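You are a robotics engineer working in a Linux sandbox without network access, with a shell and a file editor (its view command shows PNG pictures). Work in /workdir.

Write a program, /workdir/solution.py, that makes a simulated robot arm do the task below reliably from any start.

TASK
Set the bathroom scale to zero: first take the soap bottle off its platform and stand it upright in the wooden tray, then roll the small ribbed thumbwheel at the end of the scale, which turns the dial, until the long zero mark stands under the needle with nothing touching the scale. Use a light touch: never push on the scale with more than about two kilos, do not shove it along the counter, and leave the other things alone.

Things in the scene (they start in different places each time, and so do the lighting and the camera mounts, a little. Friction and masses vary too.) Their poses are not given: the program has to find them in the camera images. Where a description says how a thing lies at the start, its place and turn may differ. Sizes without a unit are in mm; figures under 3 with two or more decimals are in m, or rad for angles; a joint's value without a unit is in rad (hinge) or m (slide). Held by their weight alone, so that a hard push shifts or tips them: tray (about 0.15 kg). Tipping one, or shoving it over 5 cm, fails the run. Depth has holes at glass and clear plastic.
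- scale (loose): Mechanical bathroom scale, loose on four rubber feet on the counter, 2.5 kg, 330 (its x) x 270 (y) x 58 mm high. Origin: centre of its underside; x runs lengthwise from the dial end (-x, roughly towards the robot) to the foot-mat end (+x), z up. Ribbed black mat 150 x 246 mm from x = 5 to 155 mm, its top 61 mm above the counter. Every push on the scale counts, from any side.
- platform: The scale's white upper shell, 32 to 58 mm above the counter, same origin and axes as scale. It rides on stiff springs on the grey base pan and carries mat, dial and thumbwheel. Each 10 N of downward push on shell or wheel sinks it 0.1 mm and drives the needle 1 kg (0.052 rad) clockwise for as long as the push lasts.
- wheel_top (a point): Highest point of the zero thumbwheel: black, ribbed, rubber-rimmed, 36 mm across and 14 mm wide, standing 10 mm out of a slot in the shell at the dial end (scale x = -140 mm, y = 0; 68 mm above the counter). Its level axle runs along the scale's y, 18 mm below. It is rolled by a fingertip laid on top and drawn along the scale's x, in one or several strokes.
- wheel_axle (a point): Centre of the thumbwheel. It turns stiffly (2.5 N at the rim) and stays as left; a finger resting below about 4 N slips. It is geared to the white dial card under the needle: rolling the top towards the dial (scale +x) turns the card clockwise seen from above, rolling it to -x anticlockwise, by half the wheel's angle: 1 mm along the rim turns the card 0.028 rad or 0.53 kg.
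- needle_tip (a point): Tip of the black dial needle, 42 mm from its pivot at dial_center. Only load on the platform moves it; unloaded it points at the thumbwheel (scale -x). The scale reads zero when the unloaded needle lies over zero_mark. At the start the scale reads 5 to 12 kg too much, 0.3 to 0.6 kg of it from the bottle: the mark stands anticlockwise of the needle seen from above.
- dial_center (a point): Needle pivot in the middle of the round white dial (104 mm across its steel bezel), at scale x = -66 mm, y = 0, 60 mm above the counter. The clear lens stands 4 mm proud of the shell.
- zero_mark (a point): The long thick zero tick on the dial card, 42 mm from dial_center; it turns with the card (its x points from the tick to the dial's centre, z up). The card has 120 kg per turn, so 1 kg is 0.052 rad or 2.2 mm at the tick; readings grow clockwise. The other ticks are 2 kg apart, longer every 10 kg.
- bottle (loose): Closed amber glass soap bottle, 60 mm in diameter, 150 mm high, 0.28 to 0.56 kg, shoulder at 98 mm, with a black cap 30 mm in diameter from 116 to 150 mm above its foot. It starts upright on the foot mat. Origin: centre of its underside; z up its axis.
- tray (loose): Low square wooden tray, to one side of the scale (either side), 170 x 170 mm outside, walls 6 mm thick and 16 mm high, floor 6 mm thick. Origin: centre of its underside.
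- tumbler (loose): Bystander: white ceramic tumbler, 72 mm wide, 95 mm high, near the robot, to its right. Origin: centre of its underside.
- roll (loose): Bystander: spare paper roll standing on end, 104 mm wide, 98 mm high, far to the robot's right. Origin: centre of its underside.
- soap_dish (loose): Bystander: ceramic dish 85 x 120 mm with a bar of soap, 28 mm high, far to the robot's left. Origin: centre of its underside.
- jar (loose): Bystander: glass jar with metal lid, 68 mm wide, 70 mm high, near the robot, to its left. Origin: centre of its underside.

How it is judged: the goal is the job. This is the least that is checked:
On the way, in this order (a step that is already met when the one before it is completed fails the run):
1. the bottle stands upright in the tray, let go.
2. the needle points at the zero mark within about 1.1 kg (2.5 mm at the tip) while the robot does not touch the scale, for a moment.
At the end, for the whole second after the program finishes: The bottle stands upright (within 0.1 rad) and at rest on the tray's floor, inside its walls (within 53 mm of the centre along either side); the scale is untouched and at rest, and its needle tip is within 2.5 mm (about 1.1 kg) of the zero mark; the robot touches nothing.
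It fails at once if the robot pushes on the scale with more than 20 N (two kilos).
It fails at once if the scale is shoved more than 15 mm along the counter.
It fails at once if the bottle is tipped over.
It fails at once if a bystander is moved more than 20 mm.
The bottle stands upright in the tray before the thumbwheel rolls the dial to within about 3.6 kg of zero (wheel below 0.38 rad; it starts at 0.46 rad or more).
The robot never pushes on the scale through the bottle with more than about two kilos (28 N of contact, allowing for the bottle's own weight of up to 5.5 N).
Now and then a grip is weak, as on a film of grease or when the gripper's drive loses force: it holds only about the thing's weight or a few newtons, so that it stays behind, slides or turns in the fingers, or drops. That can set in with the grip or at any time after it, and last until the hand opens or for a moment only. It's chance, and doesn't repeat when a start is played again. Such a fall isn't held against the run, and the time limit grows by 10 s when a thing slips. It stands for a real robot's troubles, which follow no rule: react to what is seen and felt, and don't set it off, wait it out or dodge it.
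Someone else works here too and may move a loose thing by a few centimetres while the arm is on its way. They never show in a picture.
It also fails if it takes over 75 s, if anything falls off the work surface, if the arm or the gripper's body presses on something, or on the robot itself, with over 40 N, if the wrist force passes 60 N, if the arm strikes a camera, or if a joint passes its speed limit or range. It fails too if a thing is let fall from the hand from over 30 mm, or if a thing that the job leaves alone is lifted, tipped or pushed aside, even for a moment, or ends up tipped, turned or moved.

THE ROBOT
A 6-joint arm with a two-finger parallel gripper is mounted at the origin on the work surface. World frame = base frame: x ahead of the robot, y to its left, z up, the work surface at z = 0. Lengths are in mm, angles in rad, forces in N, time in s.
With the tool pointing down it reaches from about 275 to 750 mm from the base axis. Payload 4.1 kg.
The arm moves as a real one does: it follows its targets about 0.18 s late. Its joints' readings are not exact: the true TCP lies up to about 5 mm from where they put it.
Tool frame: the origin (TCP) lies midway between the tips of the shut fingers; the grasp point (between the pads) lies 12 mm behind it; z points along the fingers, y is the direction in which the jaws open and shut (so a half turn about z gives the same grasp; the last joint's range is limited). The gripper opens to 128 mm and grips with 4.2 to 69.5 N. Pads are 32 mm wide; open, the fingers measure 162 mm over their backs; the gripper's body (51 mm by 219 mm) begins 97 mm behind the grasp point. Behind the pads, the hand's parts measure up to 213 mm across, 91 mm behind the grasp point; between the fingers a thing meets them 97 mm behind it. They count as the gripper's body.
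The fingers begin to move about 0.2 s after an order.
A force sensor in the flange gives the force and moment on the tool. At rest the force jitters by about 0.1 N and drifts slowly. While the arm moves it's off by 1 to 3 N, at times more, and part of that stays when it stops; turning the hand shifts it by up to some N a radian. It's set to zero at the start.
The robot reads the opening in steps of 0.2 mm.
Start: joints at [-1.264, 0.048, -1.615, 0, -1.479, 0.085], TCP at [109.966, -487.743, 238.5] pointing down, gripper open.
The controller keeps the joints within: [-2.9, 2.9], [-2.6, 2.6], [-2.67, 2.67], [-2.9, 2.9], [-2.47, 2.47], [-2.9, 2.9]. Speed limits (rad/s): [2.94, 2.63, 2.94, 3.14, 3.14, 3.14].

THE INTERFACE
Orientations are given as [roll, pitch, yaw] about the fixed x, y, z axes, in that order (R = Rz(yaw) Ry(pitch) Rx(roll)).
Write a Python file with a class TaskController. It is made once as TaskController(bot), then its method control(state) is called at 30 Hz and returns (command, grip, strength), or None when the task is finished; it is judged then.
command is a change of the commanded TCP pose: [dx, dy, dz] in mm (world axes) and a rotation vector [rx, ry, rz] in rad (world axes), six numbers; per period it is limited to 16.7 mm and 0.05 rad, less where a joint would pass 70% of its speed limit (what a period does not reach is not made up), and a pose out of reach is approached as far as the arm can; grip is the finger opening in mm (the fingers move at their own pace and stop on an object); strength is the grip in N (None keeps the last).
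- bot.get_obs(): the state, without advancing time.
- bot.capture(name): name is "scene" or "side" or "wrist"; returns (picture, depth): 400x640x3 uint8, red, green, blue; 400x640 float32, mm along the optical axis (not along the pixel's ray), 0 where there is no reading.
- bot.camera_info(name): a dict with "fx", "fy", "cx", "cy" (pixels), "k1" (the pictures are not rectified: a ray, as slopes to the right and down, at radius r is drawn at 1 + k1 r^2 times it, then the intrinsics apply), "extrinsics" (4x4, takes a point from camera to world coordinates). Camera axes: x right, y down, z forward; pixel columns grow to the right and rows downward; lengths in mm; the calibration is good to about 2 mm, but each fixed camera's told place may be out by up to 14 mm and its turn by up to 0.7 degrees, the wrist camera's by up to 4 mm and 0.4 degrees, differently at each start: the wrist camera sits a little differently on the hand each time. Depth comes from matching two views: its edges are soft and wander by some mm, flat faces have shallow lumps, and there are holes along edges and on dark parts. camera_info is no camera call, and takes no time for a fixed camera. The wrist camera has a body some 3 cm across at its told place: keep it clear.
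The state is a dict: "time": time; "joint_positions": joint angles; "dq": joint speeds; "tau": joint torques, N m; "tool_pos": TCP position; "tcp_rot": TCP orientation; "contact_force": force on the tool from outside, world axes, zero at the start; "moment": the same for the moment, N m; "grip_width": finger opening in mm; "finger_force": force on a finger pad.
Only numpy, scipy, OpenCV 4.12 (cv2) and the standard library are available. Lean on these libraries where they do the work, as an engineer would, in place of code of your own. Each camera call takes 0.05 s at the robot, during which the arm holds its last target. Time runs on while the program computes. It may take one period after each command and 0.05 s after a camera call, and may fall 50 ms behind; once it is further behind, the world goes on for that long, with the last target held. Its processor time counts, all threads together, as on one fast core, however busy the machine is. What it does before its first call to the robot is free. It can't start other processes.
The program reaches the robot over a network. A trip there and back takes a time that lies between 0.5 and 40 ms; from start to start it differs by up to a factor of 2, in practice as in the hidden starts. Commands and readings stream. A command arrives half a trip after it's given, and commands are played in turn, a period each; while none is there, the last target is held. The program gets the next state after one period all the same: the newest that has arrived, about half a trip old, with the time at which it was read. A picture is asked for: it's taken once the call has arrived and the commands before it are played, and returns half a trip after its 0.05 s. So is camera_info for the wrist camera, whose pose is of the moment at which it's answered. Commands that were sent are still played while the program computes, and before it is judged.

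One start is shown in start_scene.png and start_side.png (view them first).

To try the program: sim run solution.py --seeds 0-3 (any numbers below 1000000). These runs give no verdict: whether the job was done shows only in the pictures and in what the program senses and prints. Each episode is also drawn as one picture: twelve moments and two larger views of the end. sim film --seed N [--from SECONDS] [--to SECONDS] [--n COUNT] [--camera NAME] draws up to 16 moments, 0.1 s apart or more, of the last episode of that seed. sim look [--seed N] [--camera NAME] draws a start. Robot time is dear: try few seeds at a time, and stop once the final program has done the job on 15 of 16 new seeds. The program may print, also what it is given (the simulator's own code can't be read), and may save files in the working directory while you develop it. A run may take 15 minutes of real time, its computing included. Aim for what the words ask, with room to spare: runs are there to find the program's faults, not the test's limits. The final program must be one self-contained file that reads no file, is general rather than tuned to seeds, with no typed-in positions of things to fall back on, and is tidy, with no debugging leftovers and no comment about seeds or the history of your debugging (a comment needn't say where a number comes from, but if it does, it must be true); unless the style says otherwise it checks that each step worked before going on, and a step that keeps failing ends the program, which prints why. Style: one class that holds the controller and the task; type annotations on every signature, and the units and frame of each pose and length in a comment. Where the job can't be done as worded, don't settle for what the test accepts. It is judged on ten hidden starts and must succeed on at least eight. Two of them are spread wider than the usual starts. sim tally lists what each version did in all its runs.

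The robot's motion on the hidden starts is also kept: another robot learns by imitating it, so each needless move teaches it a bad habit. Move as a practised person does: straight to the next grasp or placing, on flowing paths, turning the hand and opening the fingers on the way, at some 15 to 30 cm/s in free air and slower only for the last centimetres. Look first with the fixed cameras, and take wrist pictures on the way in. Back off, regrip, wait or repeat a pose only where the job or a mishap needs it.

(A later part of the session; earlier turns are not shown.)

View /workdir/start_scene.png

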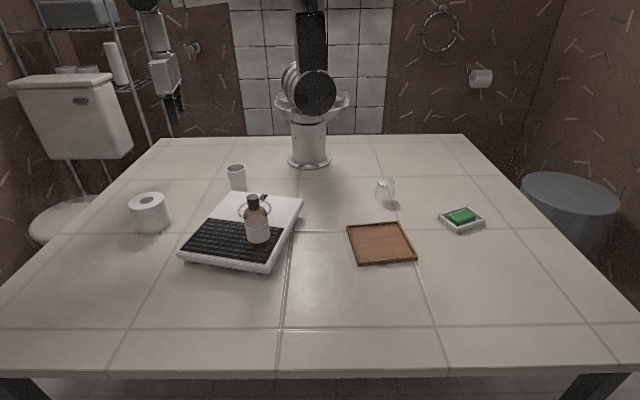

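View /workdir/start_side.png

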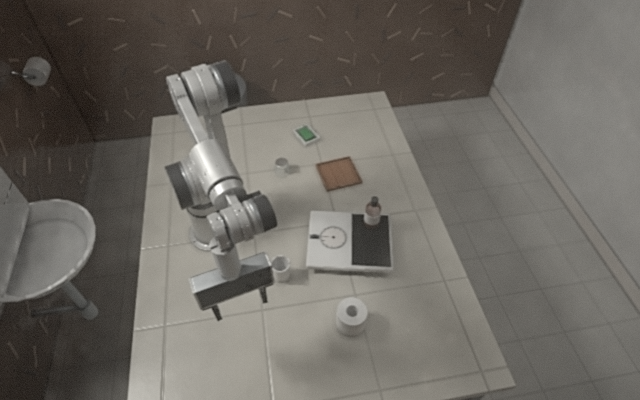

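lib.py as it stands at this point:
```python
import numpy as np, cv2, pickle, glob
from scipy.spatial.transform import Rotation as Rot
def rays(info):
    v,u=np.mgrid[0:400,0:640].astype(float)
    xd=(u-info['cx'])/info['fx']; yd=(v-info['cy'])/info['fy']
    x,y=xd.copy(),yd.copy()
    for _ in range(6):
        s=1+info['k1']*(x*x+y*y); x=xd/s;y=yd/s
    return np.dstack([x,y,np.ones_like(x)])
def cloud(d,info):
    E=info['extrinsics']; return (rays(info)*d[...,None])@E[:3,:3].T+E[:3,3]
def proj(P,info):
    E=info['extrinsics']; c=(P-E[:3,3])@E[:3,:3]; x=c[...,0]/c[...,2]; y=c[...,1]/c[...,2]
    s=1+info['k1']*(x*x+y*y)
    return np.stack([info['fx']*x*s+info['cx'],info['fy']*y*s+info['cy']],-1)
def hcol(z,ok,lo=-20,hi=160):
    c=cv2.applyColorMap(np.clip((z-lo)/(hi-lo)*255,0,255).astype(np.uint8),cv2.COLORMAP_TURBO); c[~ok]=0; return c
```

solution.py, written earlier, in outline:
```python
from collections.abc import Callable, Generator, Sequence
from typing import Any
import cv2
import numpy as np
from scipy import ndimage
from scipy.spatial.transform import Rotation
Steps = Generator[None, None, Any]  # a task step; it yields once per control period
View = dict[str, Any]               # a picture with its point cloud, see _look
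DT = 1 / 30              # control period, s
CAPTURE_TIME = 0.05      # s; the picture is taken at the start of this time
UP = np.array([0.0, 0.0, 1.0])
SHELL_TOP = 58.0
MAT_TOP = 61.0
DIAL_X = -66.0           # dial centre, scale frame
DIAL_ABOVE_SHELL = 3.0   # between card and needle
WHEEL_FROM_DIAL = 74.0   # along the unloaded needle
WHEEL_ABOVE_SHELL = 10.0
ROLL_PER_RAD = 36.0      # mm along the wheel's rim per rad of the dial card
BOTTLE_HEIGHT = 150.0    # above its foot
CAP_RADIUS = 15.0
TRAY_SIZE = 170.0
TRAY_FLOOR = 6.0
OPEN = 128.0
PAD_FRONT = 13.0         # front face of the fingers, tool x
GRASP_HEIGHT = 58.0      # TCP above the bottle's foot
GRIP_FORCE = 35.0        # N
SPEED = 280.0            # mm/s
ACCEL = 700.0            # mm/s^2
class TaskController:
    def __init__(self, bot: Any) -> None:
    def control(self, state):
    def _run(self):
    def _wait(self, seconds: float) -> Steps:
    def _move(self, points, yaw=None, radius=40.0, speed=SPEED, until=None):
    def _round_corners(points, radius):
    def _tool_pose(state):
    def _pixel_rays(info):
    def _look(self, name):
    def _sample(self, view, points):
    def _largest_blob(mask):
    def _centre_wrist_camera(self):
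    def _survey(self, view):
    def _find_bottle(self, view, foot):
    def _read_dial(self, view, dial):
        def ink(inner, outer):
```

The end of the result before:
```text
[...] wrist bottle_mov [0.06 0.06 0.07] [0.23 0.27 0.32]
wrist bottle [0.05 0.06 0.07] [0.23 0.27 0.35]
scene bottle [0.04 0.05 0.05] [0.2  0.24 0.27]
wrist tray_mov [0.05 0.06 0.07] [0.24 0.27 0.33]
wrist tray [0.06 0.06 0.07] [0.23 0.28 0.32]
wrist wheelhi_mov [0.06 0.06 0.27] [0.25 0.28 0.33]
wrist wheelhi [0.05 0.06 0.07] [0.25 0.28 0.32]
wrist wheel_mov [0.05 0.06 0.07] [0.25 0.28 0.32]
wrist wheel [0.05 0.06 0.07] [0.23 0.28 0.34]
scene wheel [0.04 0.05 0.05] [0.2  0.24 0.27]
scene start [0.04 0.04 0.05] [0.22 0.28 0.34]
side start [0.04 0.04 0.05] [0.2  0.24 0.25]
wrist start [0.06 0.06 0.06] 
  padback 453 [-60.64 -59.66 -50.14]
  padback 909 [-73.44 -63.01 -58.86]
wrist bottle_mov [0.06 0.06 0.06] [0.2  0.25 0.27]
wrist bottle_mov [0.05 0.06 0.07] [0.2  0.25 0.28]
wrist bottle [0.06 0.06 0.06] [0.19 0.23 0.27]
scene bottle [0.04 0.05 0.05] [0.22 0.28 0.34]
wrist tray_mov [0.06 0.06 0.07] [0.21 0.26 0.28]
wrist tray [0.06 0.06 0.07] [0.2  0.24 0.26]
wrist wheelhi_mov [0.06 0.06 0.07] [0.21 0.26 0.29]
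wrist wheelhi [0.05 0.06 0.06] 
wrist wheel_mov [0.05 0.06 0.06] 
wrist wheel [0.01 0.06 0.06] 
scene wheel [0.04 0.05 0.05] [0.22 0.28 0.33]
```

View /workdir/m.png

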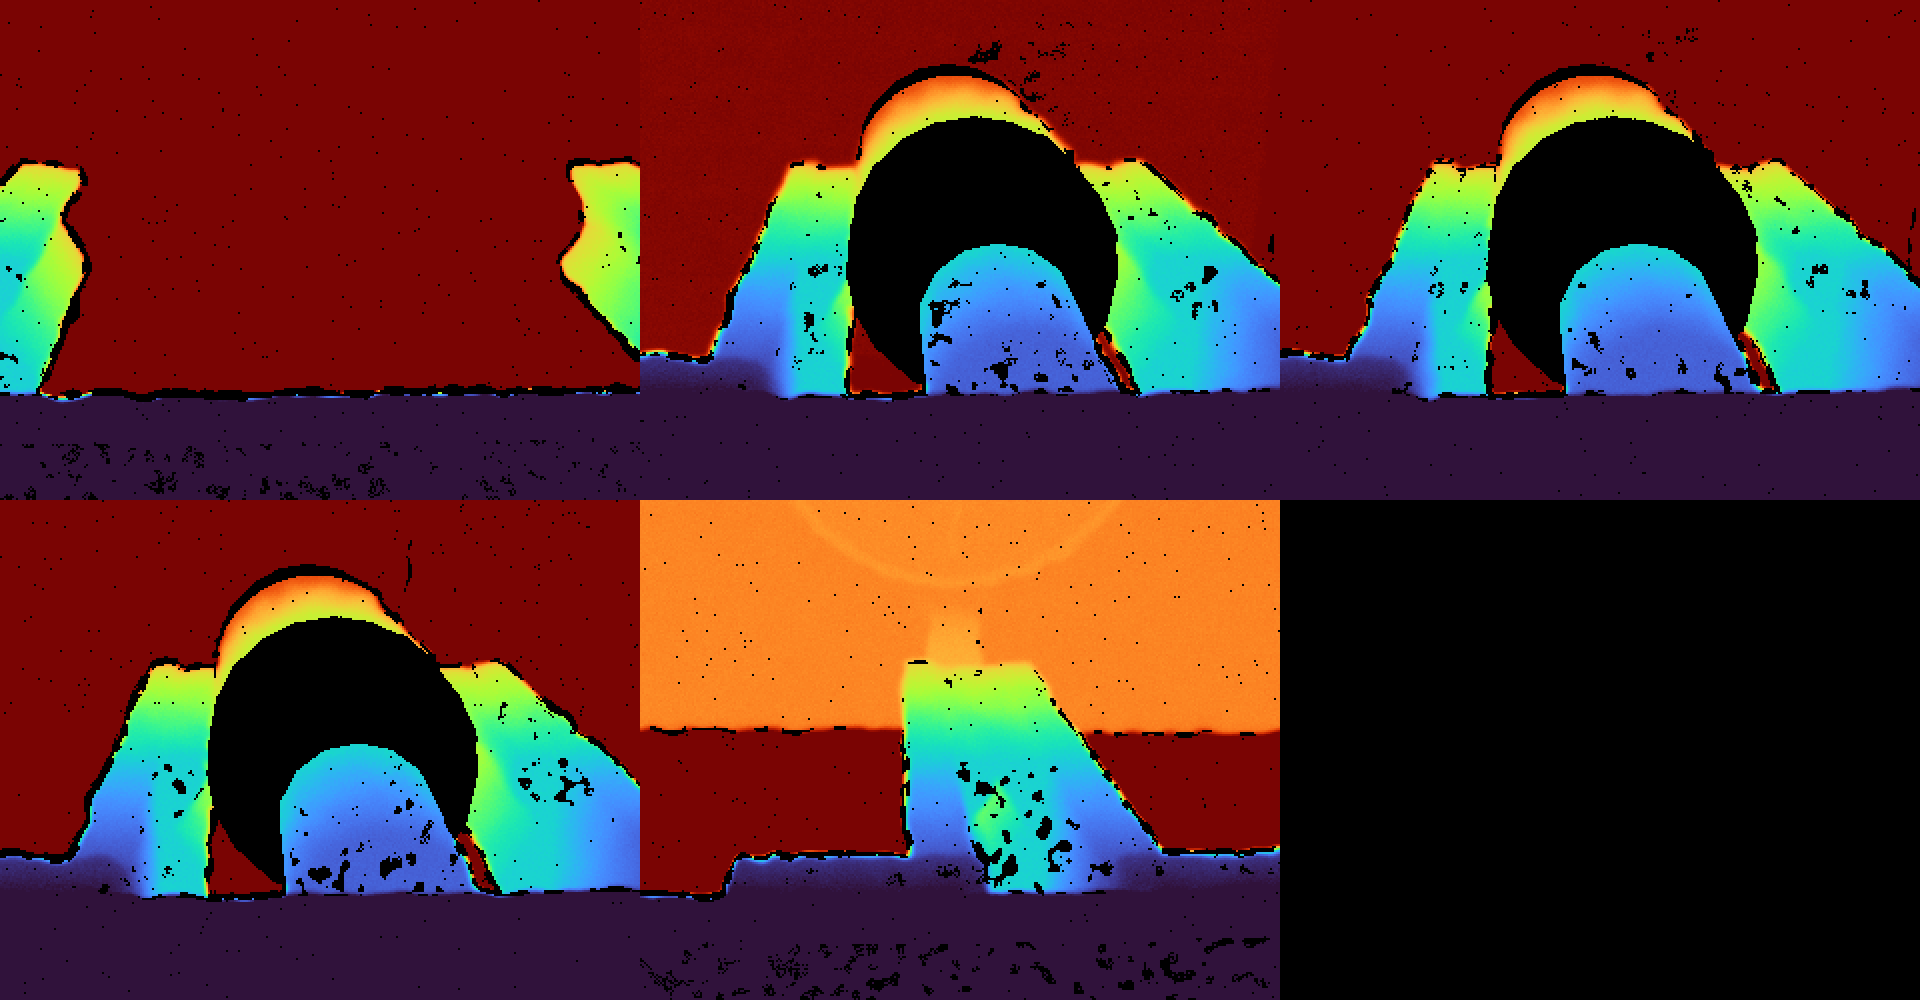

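```bash
cd /workdir; python3 -c "
from lib import *
L=[l[0] for f in glob.glob('data/[pr]*') for l in pickle.load(open(f,'rb'))['log']]
q=np.array([s['joint_positions'] for s in L]);p=np.array([s['tool_pos'] for s in L]);r=np.hypot(p[:,0],p[:,1])
a=q[:,1];b=q[:,1]-q[:,2]
A=np.c_[np.sin(a),np.cos(a),np.sin(b),np.cos(b),a*0+1]
cr=np.linalg.lstsq(A,r,rcond=None)[0];cz=np.linalg.lstsq(A,p[:,2],rcond=None)[0];print(cr,cz,np.std(A@cr-r),np.std(A@cz-p[:,2]))
R=np.hypot(*cr[:2])+np.hypot(*cr[2:4])
for z in (120,220,240,260,280): print(z,cr[4]+np.sqrt(R*R-(z-cz[4])**2))
"
```

```bash
cd /workdir; cat > solution.py <<'E'
"""Zero a bathroom scale: stand the soap bottle in the tray, then roll the thumbwheel.

Lengths are in mm, angles in rad, forces in N and times in s. Poses are in the world
(robot base) frame unless a comment names another one. The tool always points down, so
its pose is a TCP position and a yaw about world z.
"""
from collections.abc import Callable, Generator, Sequence
from typing import Any

import cv2
import numpy as np
from scipy import ndimage
from scipy.spatial.transform import Rotation

Steps = Generator[None, None, Any]  # part of the task; yields once per control period
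View = dict[str, Any]               # a picture with its point cloud, see _look

DT = 1 / 30                  # control period, s
CAPTURE_TIME = 0.05          # s; the picture is taken at the start of this time
TRIES = 4                    # attempts at a step before giving up
UP = np.array([0.0, 0.0, 1.0])

# The scale, mm; heights are above the counter.
SCALE_SIZE = (330.0, 270.0)  # scale x, y
SHELL_TOP = 58.0
MAT_TOP = 61.0
DIAL_TOP = 61.0              # card and needle
WHEEL_TOP = 68.0
DIAL_X = -66.0               # dial centre, scale x
WHEEL_X = -140.0             # wheel top, scale x
ROLL_PER_RAD = 36.0          # travel of the wheel's rim per rad of the dial card
RAD_PER_KG = 2 * np.pi / 120
ZERO_TOLERANCE = 0.5 * RAD_PER_KG

# The bottle and the tray, mm.
BOTTLE_HEIGHT = 150.0
BOTTLE_RADIUS = 30.0
CAP_RADIUS = 15.0
UPRIGHT = 0.12               # rad; a smaller measured lean counts as none
TRAY_SIZE = (170.0, 170.0)
TRAY_FLOOR = 6.0             # above the counter
TRAY_WALL = 16.0             # above the counter
TRAY_ROOM = 46.0             # how far from the tray's centre the bottle may stand

# The hand, mm, tool frame.
OPEN = 128.0
PAD_FRONT = 13.6             # x of the pads' faces towards the wrist camera
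PAD_BACK = -57.4             # z of the pads' upper ends
HAND_BODY = -103.0           # z at which the gripper's body begins
FLAT_REACH = 12.0            # how far from the TCP in x the fingertips may bear on the wheel

# Handling.
GRASP_HEIGHT = 55.0          # TCP above the bottle's foot, mm
CLEARANCE = 16.0             # under the carried bottle, mm
GRIP_FORCE = 20.0            # N
WHEEL_FORCE = 7.0            # N; the wheel slips below 4 and the scale takes 20
FORCE_GAIN = 0.08            # mm/s per N
SPEED = 280.0                # free air, mm/s
CARRY_SPEED = 190.0          # mm/s
STROKE_SPEED = 14.0          # mm/s
ACCEL = 700.0                # mm/s^2


class TaskController:
    """Runs the task as a generator that moves a commanded TCP pose once per period."""

    def __init__(self, bot: Any) -> None:
        self.bot = bot
        self.state: dict[str, Any] = bot.get_obs()
        self.target = np.array(self.state["tool_pos"], float)  # commanded TCP, mm, world
        self.yaw = float(self.state["tcp_rot"][2])             # commanded yaw, rad, world
        self.velocity = np.zeros(3)                            # of the target, mm/s, world
        self.opening = OPEN                                    # commanded, mm

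        self.cameras = {name: bot.camera_info(name) for name in ("scene", "side", "wrist")}
        self.rays: dict[str, np.ndarray] = {}
        # Wrist camera to tool frame, 4x4, mm.
        self.mount = np.linalg.inv(self._tool_pose(self.state)) @ self.cameras["wrist"]["extrinsics"]

        # What has been seen so far, world frame; NaN until it is found.
        self.counter = 0.0               # z of the counter as the wrist camera sees it, mm
        self.scale = np.full(3, np.nan)  # x, y of the centre in mm, yaw in rad
        self.tray = np.full(3, np.nan)   # x, y of the centre in mm, yaw in rad
        self.foot = np.full(3, np.nan)   # centre of the bottle's underside, mm
        self.lean = 0.0                  # of the bottle from upright, rad
        self.reading = np.nan            # zero mark anticlockwise of the unloaded needle, rad
        self.task = self._run()

    def control(self, state: dict[str, Any]) -> tuple[np.ndarray, float, float] | None:
        """Return the pose change (mm, rad, world axes), the opening (mm) and the grip (N)."""
        self.state = state
        target, yaw = self.target.copy(), self.yaw
        try:
            next(self.task)
        except StopIteration:
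            return None
        except RuntimeError as error:
            print(f"Giving up: {error}.")
            return None
        self.velocity = (self.target - target) / DT
        return np.r_[self.target - target, 0.0, 0.0, self.yaw - yaw], self.opening, GRIP_FORCE

    # The task

    def _run(self) -> Steps:
        self._calibrate_wrist_camera()
        self._survey()
        yield from self._clear_bottle()
        yield from self._zero_dial()
        print(f"Done: the bottle is in the tray and the scale reads {self.reading / RAD_PER_KG:+.2f} kg.")

    def _clear_bottle(self) -> Steps:
        """Stand the bottle in the tray; ends with the open hand rising above it."""
        for _ in range(TRIES):
            yield from self._reach_bottle()
            unloaded = yield from self._grip()
            if unloaded is not None:
                yield from self._carry(unloaded)
            placed = self._in_tray()
            yield from self._release(2 * BOTTLE_RADIUS + 40 if placed else OPEN)
            if placed:
                cap = self.foot[2] + BOTTLE_HEIGHT
                yield from self._move([np.r_[self.target[:2], cap + 70]], until=lambda: self.target[2] > cap)
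            view = self._look("wrist")
            self._find_bottle(view)
            self._find_tray(view)
            if placed and self._in_tray():
                return
            print("The bottle is not standing in the tray yet; taking it again.")
        raise RuntimeError("the bottle could not be stood in the tray")

    def _reach_bottle(self) -> Steps:
        """Bring the open fingers around the bottle, looking at it again on the way in."""
        def away() -> float:
            return self._flat_distance(self.target, self.foot)

        def above_cap() -> bool:
            return away() < 15 and self.target[2] < self.foot[2] + BOTTLE_HEIGHT + 20

        self.opening = OPEN
        if away() > 100:
            yield from self._move(self._path_to_bottle(), self.scale[2], 80, until=lambda: away() < 100)
            self._find_bottle(self._look("wrist"))
        for _ in range(TRIES):
            if self.target[2] > self.foot[2] + BOTTLE_HEIGHT or away() > 15:
                yield from self._move(self._path_to_bottle(), self.scale[2], 80, until=above_cap)
                view = self._look("wrist")
                self._find_bottle(view)
                self._find_scale(view)
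                if away() > 20:
                    self.velocity = np.zeros(3)
                    continue
            yield from self._move(self._path_to_bottle(), self.yaw)
            self._find_bottle(self._look("wrist"))
            if away() < 4:
                return
        raise RuntimeError("the hand could not be centred on the bottle")

    def _path_to_bottle(self) -> list[np.ndarray]:
        """Return TCP waypoints to the grasp; the open fingertips stay above the scale."""
        grasp = np.r_[self.foot[:2], max(self.foot[2] + GRASP_HEIGHT, self.counter + WHEEL_TOP + 4)]
        cap = self.foot[2] + BOTTLE_HEIGHT
        away = self._flat_distance(self.target, self.foot)
        if away < 15 and self.target[2] < cap + 20:
            return [np.r_[grasp[:2], (self.target[2] + grasp[2]) / 2], grasp]
        if self.target[2] < cap + 5:
            return [np.r_[self.target[:2], cap + 40], np.r_[grasp[:2], cap + 40], grasp]
        return [np.r_[grasp[:2], cap + 45 if away > 60 else self.target[2]], grasp]

    def _grip(self) -> Steps:
        """Close the fingers; return the empty hand's z force (N) if they hold the bottle."""
        self.opening = 0.0
        forces = []
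        for _ in range(round(1.2 / DT)):
            yield
            if self.state["finger_force"] > GRIP_FORCE / 2:
                break
            forces.append(self.state["contact_force"][2])
        on_body = abs(self.state["grip_width"] - 2 * BOTTLE_RADIUS) < 6
        return float(np.median(forces or [0.0])) if on_body else None

    def _carry(self, unloaded: float) -> Steps:
        """Set the bottle down in the tray or, if it slips, on the first level place.

        `unloaded` is the z force on the empty hand, N.
        """
        width, squeeze = self.state["grip_width"], self.state["finger_force"]
        start = self.target[2]
        hang = start - self.foot[2]  # bottle's foot below the TCP, mm
        level = max(self.foot[2], self.counter + TRAY_WALL) + CLEARANCE  # of the carried foot

        def disturbed() -> bool:
            return (abs(self.state["grip_width"] - width) > 2.5 or self.state["finger_force"] < squeeze / 2
                    or self.state["contact_force"][2] > unloaded + 12)

        checkpoints = [lambda: self.state["tool_pos"][2] > start + 9,
                       lambda: self._flat_distance(self.target, self.tray) < 90,
                       lambda: False]
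        slips = 0
        while checkpoints:
            yield from self._move(self._path_to_tray(hang, level), radius=40, speed=CARRY_SPEED,
                                  until=lambda: disturbed() or checkpoints[0]())
            if not disturbed():
                view = self._look("wrist")
                if self._see_bottle(view) and abs(view["tool"][2, 3] - self.foot[2] - hang) < 5:
                    checkpoints.pop(0)
                    if len(checkpoints) == 1:
                        self._find_tray(view)
                    continue
            print("The grip on the bottle changed; stopping to look.")
            yield from self._halt()
            self._find_bottle(self._look("wrist"))
            width, squeeze = self.state["grip_width"], self.state["finger_force"]
            hang = self.state["tool_pos"][2] - self.foot[2]
            slips += 1
            if width < CAP_RADIUS or hang > BOTTLE_HEIGHT:
                return
            if self._level_support() is not None or slips == TRIES:
                break
            level = max(self.foot[2], self.counter + TRAY_WALL + CLEARANCE / 2)
            checkpoints = [lambda: False]
        self.foot = self.target - hang * UP
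        yield from self._set_down(unloaded)

    def _path_to_tray(self, hang: float, level: float) -> list[np.ndarray]:
        """Return TCP waypoints that keep the bottle's foot at z = `level` until it is off the scale.

        The foot is `hang` mm below the TCP and ends just above the tray's floor.
        """
        line = np.linspace(self.target[:2], self.tray[:2], 60)
        over_scale = line[self._outside(line, self.scale, SCALE_SIZE) < BOTTLE_RADIUS + 12]
        floor = np.r_[self.tray[:2], self.counter + TRAY_FLOOR + 3]
        here = self.target - hang * UP
        wall = self.counter + TRAY_WALL + CLEARANCE
        path = [np.r_[self.tray[:2], min(wall, level)], floor]
        if len(over_scale) > 3:
            path.insert(0, np.r_[over_scale[-1], level])
        if here[2] < min(level, path[0][2]) - 6:
            path.insert(0, np.r_[here[:2], level])
        return [point + hang * UP for point in path]

    def _level_support(self) -> float | None:
        """Return the z (mm) of the level surface under the bottle, or None over an edge."""
        off_scale = self._outside(self.foot[:2], self.scale, SCALE_SIZE)
        off_tray = self._outside(self.foot[:2], self.tray, TRAY_SIZE)
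        if off_scale < -BOTTLE_RADIUS / 2:
            return self.counter + MAT_TOP
        if off_tray < TRAY_ROOM - TRAY_SIZE[0] / 2:
            return self.counter + TRAY_FLOOR
        if min(off_scale, off_tray) > BOTTLE_RADIUS + 3:
            return self.counter
        return None

    def _set_down(self, unloaded: float) -> Steps:
        """Lower the bottle until its support takes the weight (`unloaded`: empty hand's z force)."""
        support = self._level_support()
        if support is None:
            raise RuntimeError("the bottle keeps slipping over an edge and cannot be set down")
        gap = self.foot[2] - support
        if gap > 6:
            yield from self._move([self.target - (gap - 3) * UP], speed=CARRY_SPEED / 2)
        speed = 5.0 if support > self.counter + TRAY_WALL else 12.0  # mm/s; slower on the scale
        lowest = self.target[2] - min(gap, 3.0) - 4
        while self.target[2] > lowest:
            if self.state["contact_force"][2] > unloaded + 1.5:
                self.target[2] = max(self.target[2], self.state["tool_pos"][2] - 0.5)
                break
            self.target[2] -= speed * DT
            yield
        self.foot[2] = support

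    def _release(self, opening: float) -> Steps:
        """Open the fingers to `opening` mm and wait until they have left the bottle."""
        self.opening = opening
        for _ in range(round(1.5 / DT)):
            yield
            if self.state["grip_width"] > 2 * BOTTLE_RADIUS + 6 and self.state["finger_force"] < 0.5:
                return
        raise RuntimeError("the fingers do not open")

    def _in_tray(self) -> bool:
        return bool(self._outside(self.foot[:2], self.tray, TRAY_SIZE) < TRAY_ROOM - TRAY_SIZE[0] / 2
                    and abs(self.foot[2] - self.counter - TRAY_FLOOR) < 6 and self.lean < UPRIGHT)

    def _zero_dial(self) -> Steps:
        """Roll the wheel with the shut fingertips until the unloaded scale reads zero."""
        wheel = self._on_scale(WHEEL_X, WHEEL_TOP)
        heading = (wheel - self.target)[:2] / self._flat_distance(wheel, self.target)
        clear = self.foot[2] + BOTTLE_HEIGHT + 35
        path = [np.r_[self.target[:2], clear], np.r_[self.target[:2] + 90 * heading, clear],
                wheel + 55 * UP, wheel + 10 * UP]
        yield from self._move(path, until=lambda: self.target[2] > clear - 15)
        self.opening = 0.0
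        yield from self._move(path[1:], self.scale[2], 60,
                              until=lambda: self._flat_distance(self.target, wheel) < 50)
        self._read_dial(self._look("wrist"))
        for attempt in range(TRIES + 1):
            yield from self._reach_wheel()
            yield from self._stroke(WHEEL_FORCE + min(attempt, 2))
            self._read_dial(self._look("wrist"))
            if abs(self.reading) < ZERO_TOLERANCE:
                return
        raise RuntimeError(f"the scale still reads {self.reading / RAD_PER_KG:+.1f} kg")

    def _stroke_length(self) -> float:
        """Return the stroke along scale x (mm) that the reading asks for and the fingertips allow."""
        return float(np.clip(self.reading * ROLL_PER_RAD, -2 * FLAT_REACH + 1, 2 * FLAT_REACH - 1))

    def _reach_wheel(self) -> Steps:
        """Hover just above the wheel, half a stroke short of its top."""
        def hover() -> np.ndarray:
            return self._on_scale(WHEEL_X - self._stroke_length() / 2, WHEEL_TOP + 4.0)

        for _ in range(TRIES):
            over = np.r_[hover()[:2], (self.target[2] + hover()[2]) / 2]
            yield from self._move([over, hover()], self.scale[2])
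            yield from self._wait(0.1)
            self._read_dial(self._look("wrist"))
            if np.linalg.norm(self.target - hover()) < 5:
                yield from self._move([hover()])
                return
        raise RuntimeError("the hand could not be centred on the thumbwheel")

    def _stroke(self, load: float) -> Steps:
        """Rest the fingertips on the wheel with `load` N, roll it towards zero and lift off."""
        along = np.array([np.cos(self.scale[2]), np.sin(self.scale[2]), 0.0])
        wheel = self._on_scale(WHEEL_X, WHEEL_TOP)
        unloaded = yield from self._touch_wheel(wheel[2] - 5)
        if unloaded is not None:
            yield from self._draw(np.zeros(3), 0.15, unloaded + load)
            first = 0.7 * self._stroke_length()
            yield from self._draw(first * along, abs(first) / STROKE_SPEED, unloaded + load)
            # The load deflects the needle, so the mark is compared with its unloaded direction.
            view = self._look("wrist")
            mark = self._measure_dial(view)[2]
            left = self._wrap(mark - self.scale[2] - np.pi) * ROLL_PER_RAD
            end = np.clip((view["tool"][:3, 3] - wheel) @ along + left + np.sign(first) * 0.3,
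                          -FLAT_REACH, FLAT_REACH)
            rest = end - (self.target - wheel) @ along
            yield from self._draw(rest * along, abs(rest) / STROKE_SPEED, unloaded + load)
            yield from self._draw(np.zeros(3), 0.25, unloaded + load)
        yield from self._move([np.r_[self.target[:2], wheel[2] + 20]])
        yield from self._wait(0.15)

    def _touch_wheel(self, lowest: float) -> Steps:
        """Creep down to z = `lowest` at most; on contact return the z force (N) from before it."""
        forces = [self.state["contact_force"][2]]
        while self.target[2] > lowest:
            self.target[2] -= 5.0 * DT
            yield
            force, unloaded = self.state["contact_force"][2], float(np.median(forces[-12:]))
            if self.state["finger_force"] > 0.3 or force - unloaded > 2.5:
                self.target[2] = self.state["tool_pos"][2] - 0.35
                return unloaded
            forces.append(force)
        print("The fingertips did not meet the thumbwheel.")
        return None

    def _draw(self, shift: np.ndarray, seconds: float, force: float) -> Steps:
        """Move by `shift` (mm, world) while the height keeps the sensed z force at `force` N."""
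        count = max(round(seconds / DT), 1)
        for _ in range(count):
            excess = self.state["contact_force"][2] - force
            rise = FORCE_GAIN * (excess + 2 * max(excess - 4, 0.0))  # yields faster to a high load
            self.target = self.target + shift / count + rise * DT * UP
            yield

    # Motion

    def _wait(self, seconds: float) -> Steps:
        for _ in range(round(seconds / DT)):
            yield

    def _halt(self) -> Steps:
        """Take the target back to where the lagging arm is now, and let the arm settle."""
        here = np.array(self.state["tool_pos"], float)
        while (distance := np.linalg.norm(here - self.target)) > 1e-6:
            self.target = self.target + (here - self.target) * min(1.0, 9.0 / distance)
            yield
        yield from self._wait(0.35)

    def _move(self, points: Sequence[np.ndarray], yaw: float | None = None, radius: float = 40.0,
              speed: float = SPEED, until: Callable[[], bool] | None = None) -> Steps:
        """Flow through TCP waypoints (mm, world), with corners rounded over `radius` mm.

        The hand turns to `yaw` on the way. The move carries on from the present velocity,
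        and ends early, still moving, once `until` holds.
        """
        start_speed = float(np.linalg.norm(self.velocity))
        lead = [self.target + 0.08 * self.velocity] if start_speed > 20 else []
        path = self._round_corners(np.array([self.target, *lead, *points]), radius)
        length = np.r_[0.0, np.cumsum(np.linalg.norm(np.diff(path, axis=0), axis=1))]
        arc = np.linspace(0.0, max(length[-1], 1e-3), int(length[-1]) + 3)
        path = np.column_stack([np.interp(arc, length, axis) for axis in path.T])

        # Squared speed along the path, limited by its bends, then by speeding up and braking.
        bend = np.linalg.norm(np.gradient(np.gradient(path, arc, axis=0), arc, axis=0), axis=1)
        squared = np.minimum(speed ** 2, 2 * ACCEL / (ndimage.uniform_filter1d(bend, 9) + 1e-6))
        squared[0], squared[-1] = start_speed ** 2, 0.0
        ramp = 2 * ACCEL * arc
        squared = np.minimum.accumulate(squared - ramp) + ramp
        squared = np.minimum.accumulate((squared + ramp)[::-1])[::-1] - ramp
        speeds = np.sqrt(np.maximum(squared, 0.0))
        times = np.r_[0.0, np.cumsum(2 * np.diff(arc) / (speeds[1:] + speeds[:-1] + 1e-6))]

        start_yaw, turn = self.yaw, 0.0 if yaw is None else yaw - self.yaw
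        turn_time = max(0.65 * times[-1], 1.5 * abs(turn), DT)
        for time in np.arange(DT, max(times[-1], turn_time) + DT, DT):
            if until is not None and until():
                return
            self.target = np.array([np.interp(time, times, axis) for axis in path.T])
            self.yaw = start_yaw + turn * np.sin(min(time / turn_time, 1.0) * np.pi / 2) ** 2
            yield
        self.velocity = np.zeros(3)

    @staticmethod
    def _round_corners(points: np.ndarray, radius: float) -> np.ndarray:
        """Replace each corner of a polyline (mm) by a quadratic Bezier curve."""
        legs = np.diff(points, axis=0)
        lengths = np.linalg.norm(legs, axis=1) + 1e-6
        room = np.minimum(lengths / 2, radius)
        room[[0, -1]] = np.minimum(0.75 * lengths[[0, -1]], radius)
        t = np.linspace(0.0, 1.0, 40)[:, None]
        pieces = [points[:1]]
        for i in range(1, len(legs)):
            before = min(room[i - 1], 2 * room[i], lengths[i - 1]) / lengths[i - 1] * legs[i - 1]
            after = min(room[i], 2 * room[i - 1]) / lengths[i] * legs[i]
            pieces.append(points[i] - (1 - t) ** 2 * before + t ** 2 * after)
        return np.vstack([*pieces, points[-1:]])

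    # Geometry

    @staticmethod
    def _wrap(angle: float) -> float:
        return (angle + np.pi) % (2 * np.pi) - np.pi

    @staticmethod
    def _flat_distance(first: np.ndarray, second: np.ndarray) -> float:
        return float(np.linalg.norm(first[:2] - second[:2]))

    @staticmethod
    def _axes(yaw: float) -> np.ndarray:
        """Return the x and y axes of a frame turned by `yaw`, as the rows of a 2x2 matrix."""
        return np.array([[np.cos(yaw), np.sin(yaw)], [-np.sin(yaw), np.cos(yaw)]])

    def _outside(self, points: np.ndarray, pose: np.ndarray, size: tuple[float, float]) -> np.ndarray:
        """Return how far world xy points lie outside a rectangle at (x, y, yaw), mm; < 0 inside."""
        return np.max(abs((points - pose[:2]) @ self._axes(pose[2]).T) - np.divide(size, 2), axis=-1)

    def _on_scale(self, x: float, z: float) -> np.ndarray:
        """Return the world point (mm) of the scale-frame point (x, 0, z)."""
        return np.r_[self.scale[:2] + x * self._axes(self.scale[2])[0], self.counter + z]

    @staticmethod
    def _tool_pose(state: dict[str, Any]) -> np.ndarray:
        """Return the 4x4 transform from tool to world frame, mm."""
        pose = np.eye(4)
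        pose[:3, :3] = Rotation.from_euler("xyz", state["tcp_rot"]).as_matrix()
        pose[:3, 3] = state["tool_pos"]
        return pose

    # Cameras

    def _look(self, name: str) -> View:
        """Take a picture.

        The view holds the camera's "name", the "picture", the world "points" of its pixels
        (mm, NaN without depth) and the 4x4 world poses of the camera ("pose") and the "tool".
        """
        before = self.bot.get_obs()
        picture, depth = self.bot.capture(name)
        self.state = self.bot.get_obs()
        early = min(CAPTURE_TIME / max(self.state["time"] - before["time"], 1e-6), 1.0)
        tool = early * self._tool_pose(before) + (1 - early) * self._tool_pose(self.state)
        pose = tool @ self.mount if name == "wrist" else self.cameras[name]["extrinsics"]
        if name not in self.rays:
            self.rays[name] = self._pixel_rays(self.cameras[name], depth.shape)
        points = cv2.transform(self.rays[name] * np.where(depth > 0, depth, np.nan)[..., None], pose[:3])
        return {"name": name, "picture": picture, "points": points, "pose": pose, "tool": tool}

    @staticmethod
    def _pixel_rays(info: dict[str, Any], shape: tuple[int, ...]) -> np.ndarray:
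        """Return each pixel's undistorted ray (x, y, 1) in the camera frame."""
        matrix = np.array([[info["fx"], 0, info["cx"]], [0, info["fy"], info["cy"]], [0, 0, 1]])
        slopes, _ = cv2.initInverseRectificationMap(matrix, np.array([info["k1"], 0, 0, 0]), np.eye(3),
                                                    np.eye(3), shape[::-1], cv2.CV_32FC2)
        return np.dstack([slopes, np.ones(shape, np.float32)])

    def _sample(self, view: View, image: np.ndarray, points: np.ndarray) -> np.ndarray:
        """Return the values of `image` where the view shows a grid of world points (mm); 0 outside."""
        info = self.cameras[view["name"]]
        local = cv2.transform(points.astype(np.float32), np.linalg.inv(view["pose"])[:3])
        x, y = local[..., 0] / local[..., 2], local[..., 1] / local[..., 2]
        stretch = 1 + info["k1"] * np.minimum(x * x + y * y, 2.0)
        return cv2.remap(image.astype(np.float32), np.float32(info["fx"] * x * stretch + info["cx"]),
                         np.float32(info["fy"] * y * stretch + info["cy"]), cv2.INTER_LINEAR)

    @staticmethod
    def _tool_points(view: View) -> np.ndarray:
        """Return the x, y and z images of a view's points in the tool frame, mm."""
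        return cv2.transform(view["points"], np.linalg.inv(view["tool"])[:3]).transpose(2, 0, 1)

    @staticmethod
    def _commonest(values: np.ndarray) -> float:
        """Return the level (mm) of the biggest flat face among a set of heights."""
        ordered = np.sort(values)
        ends = np.searchsorted(ordered, ordered + 3.0)
        first = np.argmax(ends - np.arange(len(ordered)))
        return float(np.median(ordered[first:ends[first]]))

    def _calibrate_wrist_camera(self) -> None:
        """Correct the camera's told place on the hand by where it sees the open fingers."""
        x, y, z = self._tool_points(self._look("wrist"))
        seen = []
        for side in (-1, 1):
            finger = (abs(x) < 25) & (abs(side * y - OPEN / 2) < 25) & (z > -75) & (z < -20)
            pad = finger & (z > -50)
            if pad.sum() < 200:
                raise RuntimeError("the wrist camera does not see the fingers")
            inside = np.percentile(side * y[pad], 10)
            seen.append((np.percentile(x[pad], 90), side * inside,
                         self._commonest(z[finger & (side * y < inside + 8)])))
        self.mount[:3, 3] -= np.mean(seen, axis=0) - (PAD_FRONT, 0.0, PAD_BACK)

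    # Finding the things

    def _survey(self) -> None:
        """Find the scale, the bottle on it and the tray with a fixed camera."""
        for name in ("scene", "side"):
            view = self._look(name)
            self._level(view)
            self.scale[:], self.tray[:] = np.nan, np.nan
            if not (self._find_scale(view) and self._find_tray(view)):
                continue
            points = view["points"][abs(view["points"][..., 2] - MAT_TOP - BOTTLE_HEIGHT + 15) < 20]
            cap = points[self._outside(points[:, :2], self.scale, SCALE_SIZE) < 20]
            if len(cap) >= 8:
                face = np.median(cap[:, :2], axis=0)
                sight = face - view["pose"][:2, 3]
                self.foot = np.r_[face + 0.6 * CAP_RADIUS * sight / np.linalg.norm(sight), MAT_TOP]
                return
        raise RuntimeError("the fixed cameras do not show the scale, the bottle and the tray")

    @staticmethod
    def _level(view: View) -> None:
        """Correct a fixed camera's view so that the counter lies at z = 0."""
        points = view["points"][::3, ::3].reshape(-1, 3).astype(float)
        points = points[(points[:, 0] > 200) & (np.hypot(*points.T[:2]) < 950) & (abs(points[:, 2]) < 45)]
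        design = np.c_[points[:, :2], np.ones(len(points))]
        plane = np.array([0.0, 0.0, np.median(points[:, 2])])
        for band in (20, 10, 6):
            near = abs(points[:, 2] - design @ plane) < band
            plane = np.linalg.lstsq(design[near], points[near, 2], rcond=None)[0]
        correction = np.eye(4)
        correction[2, [0, 1, 3]] = -plane
        view["points"] = cv2.transform(view["points"], correction[:3])
        view["pose"] = correction @ view["pose"]

    def _find_scale(self, view: View) -> bool:
        """Update the scale's pose from its raised top; say whether it was seen."""
        height = view["points"][..., 2] - self.counter
        evidence = np.float32(abs(height - SHELL_TOP) < 12) - (height < SHELL_TOP - 20)
        return self._fit_rectangle(view, evidence, SHELL_TOP, SCALE_SIZE, self.scale)

    def _find_tray(self, view: View) -> bool:
        """Update the tray's pose from its wood, which is redder than the counter."""
        height = view["points"][..., 2] - self.counter
        red, _, blue = cv2.split(view["picture"].astype(np.float32))
        redness = (red - blue) / (red + blue + 10)
        low = abs(height - TRAY_FLOOR) < 22
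        if low.sum() < 1000:
            return False
        wood = redness > np.percentile(redness[low][::9], 20) + 0.09
        evidence = np.where(wood, 1, -1) * low
        if not self._fit_rectangle(view, evidence, TRAY_WALL / 2, TRAY_SIZE, self.tray):
            return False
        if view["name"] == "wrist":
            self.counter += self._commonest(height[low & wood][::5]) - TRAY_FLOOR
        return True

    def _fit_rectangle(self, view: View, evidence: np.ndarray, height: float,
                       size: tuple[float, float], pose: np.ndarray) -> bool:
        """Fit a level rectangle `height` mm above the counter to an image of evidence.

        The evidence is 1 on the thing, -1 beside it and 0 where the view cannot tell.
        `pose` (x, y, yaw; world) is searched around and updated in place; while it is NaN
        the whole space ahead of the robot is searched first.
        """
        if np.isnan(pose[0]):
            best = np.array([550.0, 0.0, 0.0])
            searches = [(10.0, 550.0, np.arange(-1.2, 1.21, 0.1)), (2.5, 30.0, np.arange(-0.1, 0.11, 0.025))]
        else:
            best = pose.copy()
            searches = [(2.5, 80.0, np.arange(-0.2, 0.21, 0.05))]
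        for cell, span, turns in searches:
            box = np.round(np.divide(size, cell) / 2).astype(int)
            reach = round(span / cell)
            grid = cell * (np.dstack(np.mgrid[-box[0] - reach:box[0] + reach,
                                              -box[1] - reach:box[1] + reach]) + 0.5)
            shifts = cell * np.dstack(np.mgrid[-reach:reach + 1, -reach:reach + 1])
            fits = []
            for turn in turns:
                axes = self._axes(best[2] + turn)
                plane = np.dstack([grid @ axes + best[:2], np.full(grid.shape[:2], self.counter + height)])
                cover = cv2.boxFilter(self._sample(view, evidence, plane), -1, (2 * box[1], 2 * box[0]),
                                      anchor=(0, 0))[:2 * reach + 1, :2 * reach + 1]
                # Where the view leaves the pose open, the slight penalty keeps the known one.
                score = cover - 0.02 * np.linalg.norm(shifts, axis=2) / span - 0.02 * abs(turn)
                peak = np.unravel_index(np.argmax(score), score.shape)
                fits.append((score[peak], *(best[:2] + shifts[peak] @ axes), best[2] + turn))
            quality, *found = max(fits)
            best = np.array(found)
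        if quality < 0.3:
            return False
        pose[:] = best
        return True

    def _see_bottle(self, view: View) -> bool:
        """Update the bottle's foot and lean from its cap in a wrist view; say whether it was seen."""
        x, y, z = self._tool_points(view)
        hand = (z < HAND_BODY + 2) | ((z < 12) & (abs(x) < 25) & (abs(y) > self.state["grip_width"] / 2 - 2)
                                      & (abs(y) < self.state["grip_width"] / 2 + 28))
        world = view["points"]
        tall = (world[..., 2] > self.counter + BOTTLE_HEIGHT - 15) & ~hand & (abs(z) < 200)
        tall = cv2.morphologyEx(cv2.medianBlur(tall.astype(np.uint8), 5), cv2.MORPH_OPEN, np.ones((7, 7))) & tall
        points = world[tall > 0].astype(float)
        if len(points) < 300:
            return False
        top = points[abs(points[:, 2] - self._commonest(points[:, 2])) < 4]
        top = top[np.linalg.norm(top[:, :2] - np.median(top[:, :2], axis=0), axis=1) < 1.6 * CAP_RADIUS]
        if len(top) < 200:
            return False
        face = top
        for band in (2.0, 1.2, 1.0):
            middle = face.mean(axis=0)
            slope = np.linalg.lstsq(face[:, :2] - middle[:2], face[:, 2] - middle[2], rcond=None)[0]
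            face = top[abs(top[:, 2] - middle[2] - (top[:, :2] - middle[:2]) @ slope) < band]
        # The hand can hide the rear of the cap, so its centre comes from the front and the sides.
        axes = view["tool"][:2, :2].T
        low, high = np.percentile(face[:, :2] @ axes.T, (2, 98), axis=0)
        centre = np.array([high[0] - 0.88 * CAP_RADIUS, (low[1] + high[1]) / 2]) @ axes
        self.lean = float(np.arctan(np.linalg.norm(slope)))
        if self.lean > UPRIGHT:  # aim for the leaning body where the pads meet it
            centre += slope * BOTTLE_HEIGHT / 2
        self.foot = np.r_[centre, middle[2] - BOTTLE_HEIGHT]
        return True

    def _find_bottle(self, view: View) -> None:
        if not (self._see_bottle(view) or self._see_bottle(self._look("wrist"))):
            raise RuntimeError("no standing bottle is in view; it may have fallen over")

    def _read_dial(self, view: View) -> None:
        """Update the scale's pose and its reading from a wrist view of the unloaded dial."""
        hub, needle, mark = self._measure_dial(view)
        yaw = self._wrap(needle - np.pi)
        self.scale = np.r_[hub[:2] - DIAL_X * self._axes(yaw)[0], yaw]
        self.counter = hub[2] - DIAL_TOP
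        self.reading = self._wrap(mark - needle)

    def _measure_dial(self, view: View) -> tuple[np.ndarray, float, float]:
        """Return the dial's centre (mm) and the directions of needle and zero mark (rad), world."""
        points = view["points"][::3, ::3].reshape(-1, 3)
        near = np.linalg.norm(points[:, :2] - self._on_scale(WHEEL_X + 20, 0.0)[:2], axis=1) < 80
        shell = points[near & (abs(points[:, 2] - self.counter - SHELL_TOP) < 8), 2]
        if len(shell) < 100:
            raise RuntimeError("the scale is not under the wrist camera")
        grey = cv2.cvtColor(view["picture"], cv2.COLOR_RGB2GRAY)
        guess = np.r_[self._on_scale(DIAL_X, 0.0)[:2], self._commonest(shell) - SHELL_TOP + DIAL_TOP]
        hub = self._find_hub(view, grey, guess)

        angles = np.linspace(0.0, 2 * np.pi, 1440, endpoint=False)
        spokes = np.c_[np.cos(angles), np.sin(angles), np.zeros_like(angles)]

        def ink(inner: float, outer: float) -> np.ndarray:
            """Return the darkness of thin marks around the ring between two radii (mm)."""
            radii = np.arange(inner, outer + 0.1, 0.5)[:, None, None]
            ring = self._sample(view, grey, hub + radii * spokes).mean(axis=0) + 1
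            return 1 - ring / ndimage.grey_closing(ring, 81, mode="wrap")

        def peak(profile: np.ndarray) -> float:
            return float(angles[np.argmax(ndimage.gaussian_filter1d(profile, 5, mode="wrap"))])

        shaft = ink(18, 30)
        needle = peak(shaft)
        thick = peak(ink(33, 46) - 0.6 * shaft)
        # The needle can cover the zero mark; the long ticks, 30 degrees apart, place it exactly.
        ticks = ink(41, 43.5) * (abs(np.sin(angles - needle)) > 0.15)
        tick = peak(np.tile(ticks.reshape(12, -1).sum(axis=0), 12))
        return hub, needle, thick + self._wrap(12 * (tick - thick)) / 12

    def _find_hub(self, view: View, grey: np.ndarray, guess: np.ndarray) -> np.ndarray:
        """Return the centre of the needle's black hub in the level plane through `guess`, mm, world."""
        grid = guess + np.dstack([*np.mgrid[-100:101, -100:101], np.zeros((201, 201))])
        template = np.float32(np.hypot(*np.mgrid[-16:17, -16:17]) > 6)
        match = cv2.matchTemplate(np.log(self._sample(view, grey, grid) + 5), template, cv2.TM_CCOEFF)
        _, contrast, _, (column, row) = cv2.minMaxLoc(match)
        if contrast < 30:
            raise RuntimeError("the dial is not in the wrist camera's view")
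        hub = grid[row + 16, column + 16]
        angles = np.linspace(0.0, 2 * np.pi, 72, endpoint=False)
        spokes = np.c_[np.cos(angles), np.sin(angles), np.zeros_like(angles)]
        for _ in range(2):  # centre on the hub's rim, leaving out where the needle crosses it
            polar = self._sample(view, grey, hub + np.arange(0.0, 10.1, 0.5)[:, None, None] * spokes)
            dark, light = np.median(polar[:6]), np.median(polar[-2:])
            rim = 0.5 * np.clip((light - polar) / (light - dark + 1e-6), 0, 1).sum(axis=0)
            plain = abs(rim - np.median(rim)) < 1.2
            hub[:2] += np.linalg.lstsq(np.c_[spokes[:, :2], np.ones(72)][plain], rim[plain], rcond=None)[0][:2]
        return hub
E
cat > harness.py <<'E'

import pickle as _pk, time as _tm
_Base = TaskController
class _Bot:
    def __init__(s,b): s.b=b; s.last=None
    def get_obs(s): return s.b.get_obs()
    def camera_info(s,n): return s.b.camera_info(n)
    def capture(s,n): s.last=s.b.capture(n); return s.last
class TaskController(_Base):
    def __init__(s, bot):
        s._log=[]; s._views=[]; s._ev=[]
        super().__init__(_Bot(bot))
    def _e(s,*a): s._ev.append(f"{s.state['time']:.2f} "+' '.join(str(np.round(x,3)) if not isinstance(x,str) and x is not None else str(x) for x in a))
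    def _look(s, name):
        v=super()._look(name); s._views.append(dict(v, points=None, depth=s.bot.last[1], time=s.state['time'], state=s.state)); return v
    def _see_bottle(s,v):
        r=super()._see_bottle(v); s._e('bottle',str(r),s.foot,s.lean,'hang',v['tool'][2,3]-s.foot[2]); return r
    def _find_tray(s,v):
        r=super()._find_tray(v); s._e('tray',str(r),s.tray,s.counter); return r
    def _find_scale(s,v):
        r=super()._find_scale(v); s._e('scale',str(r),s.scale); return r
    def _read_dial(s,v):
        super()._read_dial(v); s._e('dial',s.scale,s.counter,'kg',s.reading/RAD_PER_KG)
    def _touch_wheel(s,l):
        r=yield from super()._touch_wheel(l); s._e('touch',r,'dz',s.state['tool_pos'][2]-s.counter-WHEEL_TOP,'ff',s.state['finger_force']); return r
    def control(s, st):
        try: r=super().control(st)
        except Exception:
            import traceback; print(traceback.format_exc()); r=None
        s._log.append((st, s.target.copy(), s.yaw, s.opening))
        if r is None:
            e=s.cameras['scene']['extrinsics'][:3,3]; name=f"data/r_{e[0]:.1f}_{e[1]:.1f}.pkl"
            _pk.dump(dict(log=s._log,views=s._views,cameras=s.cameras,mount=s.mount,ev=s._ev),open(name,'wb')); print(name, s.mount[:3,3].round(1))
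        return r
E
cat > offline.py <<'E'
import importlib, time, sys
from lib import *
import solution as S
np.set_printoptions(precision=2,suppress=True,linewidth=200)
class B:
    def __init__(s,obs,cams): s.o=obs; s.c=cams; s.p={}
    def get_obs(s): return s.o
    def camera_info(s,n): return s.c[n]
    def capture(s,n): return s.p[n]
def T(f,*a):
    t=time.process_time(); r=f(*a); return r,round((time.process_time()-t)*1e3)
for f in sorted(glob.glob('data/p1*')):
    d=pickle.load(open(f,'rb')); P=d['pics']; b=B(P[2]['o2'],{p['n']:p['info'] for p in P[:3]}); b.p={p['n']:(p['im'],p['dp']) for p in P[:3]}
    c=S.TaskController(b); print(T(c._calibrate_wrist_camera),c.mount[:3,3]); print(T(c._survey),c.scale,c.tray,c.foot)
    for p in P[3:]:
        if p['n']!='wrist': continue
        b.o=p['o0']; b.p['wrist']=(p['im'],p['dp']); v,t=T(c._look,'wrist')
        if 'wheel' in p['tag']: print(p['tag'],t,T(c._read_dial,v),c.scale,c.counter,c.reading/.05236)
        else: print(p['tag'],t,T(c._see_bottle,v),c.foot,round(c.lean,3),T(c._find_scale,v),c.scale,T(c._find_tray,v),c.tray,c.counter)
E
python3 offline.py
```

```text
[362.42380437  -0.97750855 487.16216316  -0.62865272  -1.32038912] [ 3.58761054e-03  3.64299338e+02  2.73757731e-01  4.82607679e+02
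 -8.13575624e+01] 0.7636719543833482 0.013398529746051798
120 824.0609636084338
220 793.023909629184
240 785.1454794719083
260 776.6733511920366
280 767.5879002548752
```

```text
(None, 111) [  75.18  -22.08 -191.47]
(None, 87) [590.32 -76.36   0.1 ] [546.75 233.34   0.08] [668.92 -84.32  61.  ]
bottle_mov 1 (False, 1) [668.92 -84.32  61.  ] 0.0 (True, 7) [578.39 -82.58   0.1 ] (False, 8) [546.75 233.34   0.08] 0.0
bottle_mov 2 (True, 2) [663.17 -85.    59.5 ] 0.009 (True, 7) [573.16 -80.59   0.1 ] (True, 7) [542.33 225.49   0.08] -0.4071321487426758
bottle 1 (True, 3) [663.77 -83.96  60.05] 0.004 (True, 8) [575.4  -77.85   0.1 ] (True, 8) [544.26 233.15   0.08] -0.008545398712158203
tray_mov 2 (True, 2) [665.02 -85.67  59.73] 0.006 (True, 7) [575.9  -82.83   0.1 ] (True, 7) [546.94 230.85   0.08] -0.5208611488342285
tray 1 (False, 2) [665.02 -85.67  59.73] 0.006 (True, 7) [575.15 -75.37   0.1 ] (True, 8) [544.63 228.17   0.08] -1.0274333953857422
wheelhi_mov 2 (None, 7) [578.8  -81.4    0.08] -0.179901123046875 9.333311507991072
wheelhi 1 (None, 6) [577.34 -82.96   0.08] -0.7021293640136719 9.333311507991064
wheel_mov 2 (None, 5) [577.13 -82.98   0.08] -0.01653289794921875 9.333311507991064
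wheel 1 (None, 6) [636.33 -12.43   0.03] -0.6041717529296875 16.333295138984386
(None, 43) [  74.53  -18.43 -191.69]
(None, 82) [606.26 291.95   0.13] [ 600.12 -135.     -0.02] [629.86 328.01  61.  ]
bottle_mov 1 (False, 1) [629.86 328.01  61.  ] 0.0 (True, 7) [589.21 287.29   0.13] (True, 7) [ 580.01 -139.5    -0.02] -0.9613785743713379
bottle_mov 1 (True, 2) [619.01 323.91  59.45] 0.007 (True, 7) [588.9  289.77   0.13] (True, 8) [ 582.57 -137.06   -0.02] 0.6109390258789062
bottle 1 (True, 2) [620.09 326.34  60.3 ] 0.004 (True, 7) [586.42 289.46   0.13] (False, 7) [ 582.57 -137.06   -0.02] 0.6109390258789062
tray_mov 1 (True, 2) [618.25 327.03  59.38] 0.008 (True, 7) [583.62 291.63   0.13] (True, 7) [ 582.44 -142.06   -0.02] 0.9079265594482422
tray 1 (False, 1) [618.25 327.03  59.38] 0.008 (False, 7) [583.62 291.63   0.13] (True, 8) [ 580.01 -139.5    -0.02] -0.3468642234802246
wheelhi_mov 1 (None, 5) [587.91 287.67   0.09] -0.3542747497558594 11.333306831132
wheelhi 1 (None, 5) [645.68 404.51   0.93] -0.14789199829101562 6.083319107887047
wheel_mov 1 (None, 5) [658.25 465.08   0.46] 0.6353836059570312 -3.749991230889281
wheel 1 (None, 4) [649.17 390.36   0.03] -1.4173355102539062 -8.249980707956386
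```

```bash
cd /workdir; python3 - <<'E'
s=open('solution.py').read()
s=s.replace('''        match = cv2.matchTemplate(np.log(self._sample(view, grey, grid) + 5), template, cv2.TM_CCOEFF)
        _, contrast, _, (column, row) = cv2.minMaxLoc(match)
        if contrast < 30:
''','''        flat = np.log(self._sample(view, grey, grid) + 5)
        contrast = cv2.matchTemplate(flat, template, cv2.TM_CCOEFF) / np.sum(template == 0)
        likeness = cv2.matchTemplate(flat, template, cv2.TM_CCOEFF_NORMED)
        _, best, _, (column, row) = cv2.minMaxLoc(likeness * (contrast > 0.15))
        if best < 0.6:
''')
s=s.replace("np.float32(abs(height - SHELL_TOP) < 12) - (height < SHELL_TOP - 20)","np.float32(abs(height - SHELL_TOP - 3) < 8) - (height < SHELL_TOP - 5)")
s=s.replace("        self.bot = bot\n","        cv2.setNumThreads(1)\n        self.bot = bot\n")
open('solution.py','w').write(s)
E
sed 's/        if best < 0.6:/        l2=(likeness*(contrast>0.15)); cv2.circle(l2,(column,row),12,0,-1); print("   hub",round(best,2),contrast[row,column],l2.max())\n&/' solution.py > sdbg.py; sed 's/import solution/import sdbg/' offline.py > off2.py; python3 off2.py
```

```text
(None, 121) [  75.18  -22.08 -191.47]
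(None, 84) [582.86 -77.1    0.1 ] [546.75 233.34   0.08] [668.92 -84.32  61.  ]
bottle_mov 1 (False, 1) [668.92 -84.32  61.  ] 0.0 (True, 7) [580.62 -79.84   0.1 ] (False, 7) [546.75 233.34   0.08] 0.0
bottle_mov 2 (True, 2) [663.17 -85.    59.5 ] 0.009 (True, 7) [573.16 -80.59   0.1 ] (True, 7) [542.33 225.49   0.08] -0.4071321487426758
bottle 1 (True, 3) [663.77 -83.96  60.05] 0.004 (True, 8) [572.91 -78.1    0.1 ] (True, 8) [544.26 233.15   0.08] -0.008545398712158203
tray_mov 2 (True, 2) [665.02 -85.67  59.73] 0.006 (True, 7) [573.41 -83.08   0.1 ] (True, 7) [546.94 230.85   0.08] -0.5208611488342285
tray 1 (False, 2) [665.02 -85.67  59.73] 0.006 (True, 7) [573.41 -83.08   0.1 ] (True, 8) [544.63 228.17   0.08] -1.0274333953857422
   hub 0.91 0.715476922229328 0.45847562
wheelhi_mov 2 (None, 5) [578.8  -81.42   0.08] -0.2157440185546875 9.333311507991072
   hub 0.9 0.8151710307703609 0.45531407
wheelhi 1 (None, 5) [577.36 -82.96   0.08] -0.7021293640136719 9.333311507991064
   hub 0.92 0.8281086609426853 0.4504672
wheel_mov 1 (None, 5) [577.13 -82.98   0.08] -0.01653289794921875 9.333311507991064
   hub 0.88 0.8172342756153208 0.48023722
wheel 1 (None, 5) [577.78 -83.35   0.08] -0.6041717529296875 9.416644646455282
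(None, 44) [  74.53  -18.43 -191.69]
(None, 84) [600.65 296.54   0.13] [ 600.12 -135.     -0.02] [629.86 328.01  61.  ]
bottle_mov 1 (False, 1) [629.86 328.01  61.  ] 0.0 (True, 7) [591.04 292.81   0.13] (True, 7) [ 580.01 -139.5    -0.02] -0.9613785743713379
bottle_mov 1 (True, 2) [619.01 323.91  59.45] 0.007 (True, 7) [591.04 292.81   0.13] (True, 7) [ 582.57 -137.06   -0.02] 0.6109390258789062
bottle 1 (True, 2) [620.09 326.34  60.3 ] 0.004 (True, 7) [584.22 286.91   0.13] (False, 7) [ 582.57 -137.06   -0.02] 0.6109390258789062
tray_mov 1 (True, 2) [618.25 327.03  59.38] 0.008 (True, 7) [583.6  291.88   0.13] (True, 7) [ 582.44 -142.06   -0.02] 0.9079265594482422
tray 1 (False, 1) [618.25 327.03  59.38] 0.008 (False, 7) [583.6  291.88   0.13] (True, 8) [ 580.01 -139.5    -0.02] -0.3468642234802246
   hub 0.9 0.6814389524206651 0.44671386
wheelhi_mov 1 (None, 5) [587.91 287.67   0.09] -0.3542747497558594 11.333306831132
   hub 0.89 0.5668995274906665 0.4198057
wheelhi 1 (None, 5) [588.2  290.49   0.1 ] -0.14789199829101562 11.249973692667808
   hub 0.9 0.570110557353602 0.44083965
wheel_mov 1 (None, 5) [588.03 290.35   0.1 ] 0.5582427978515625 11.249973692667801
   hub 0.82 0.5544326579676265 0.40384927
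wheel 1 (None, 5) [588.27 290.01   0.09] -0.21572494506835938 11.416639969596227
```

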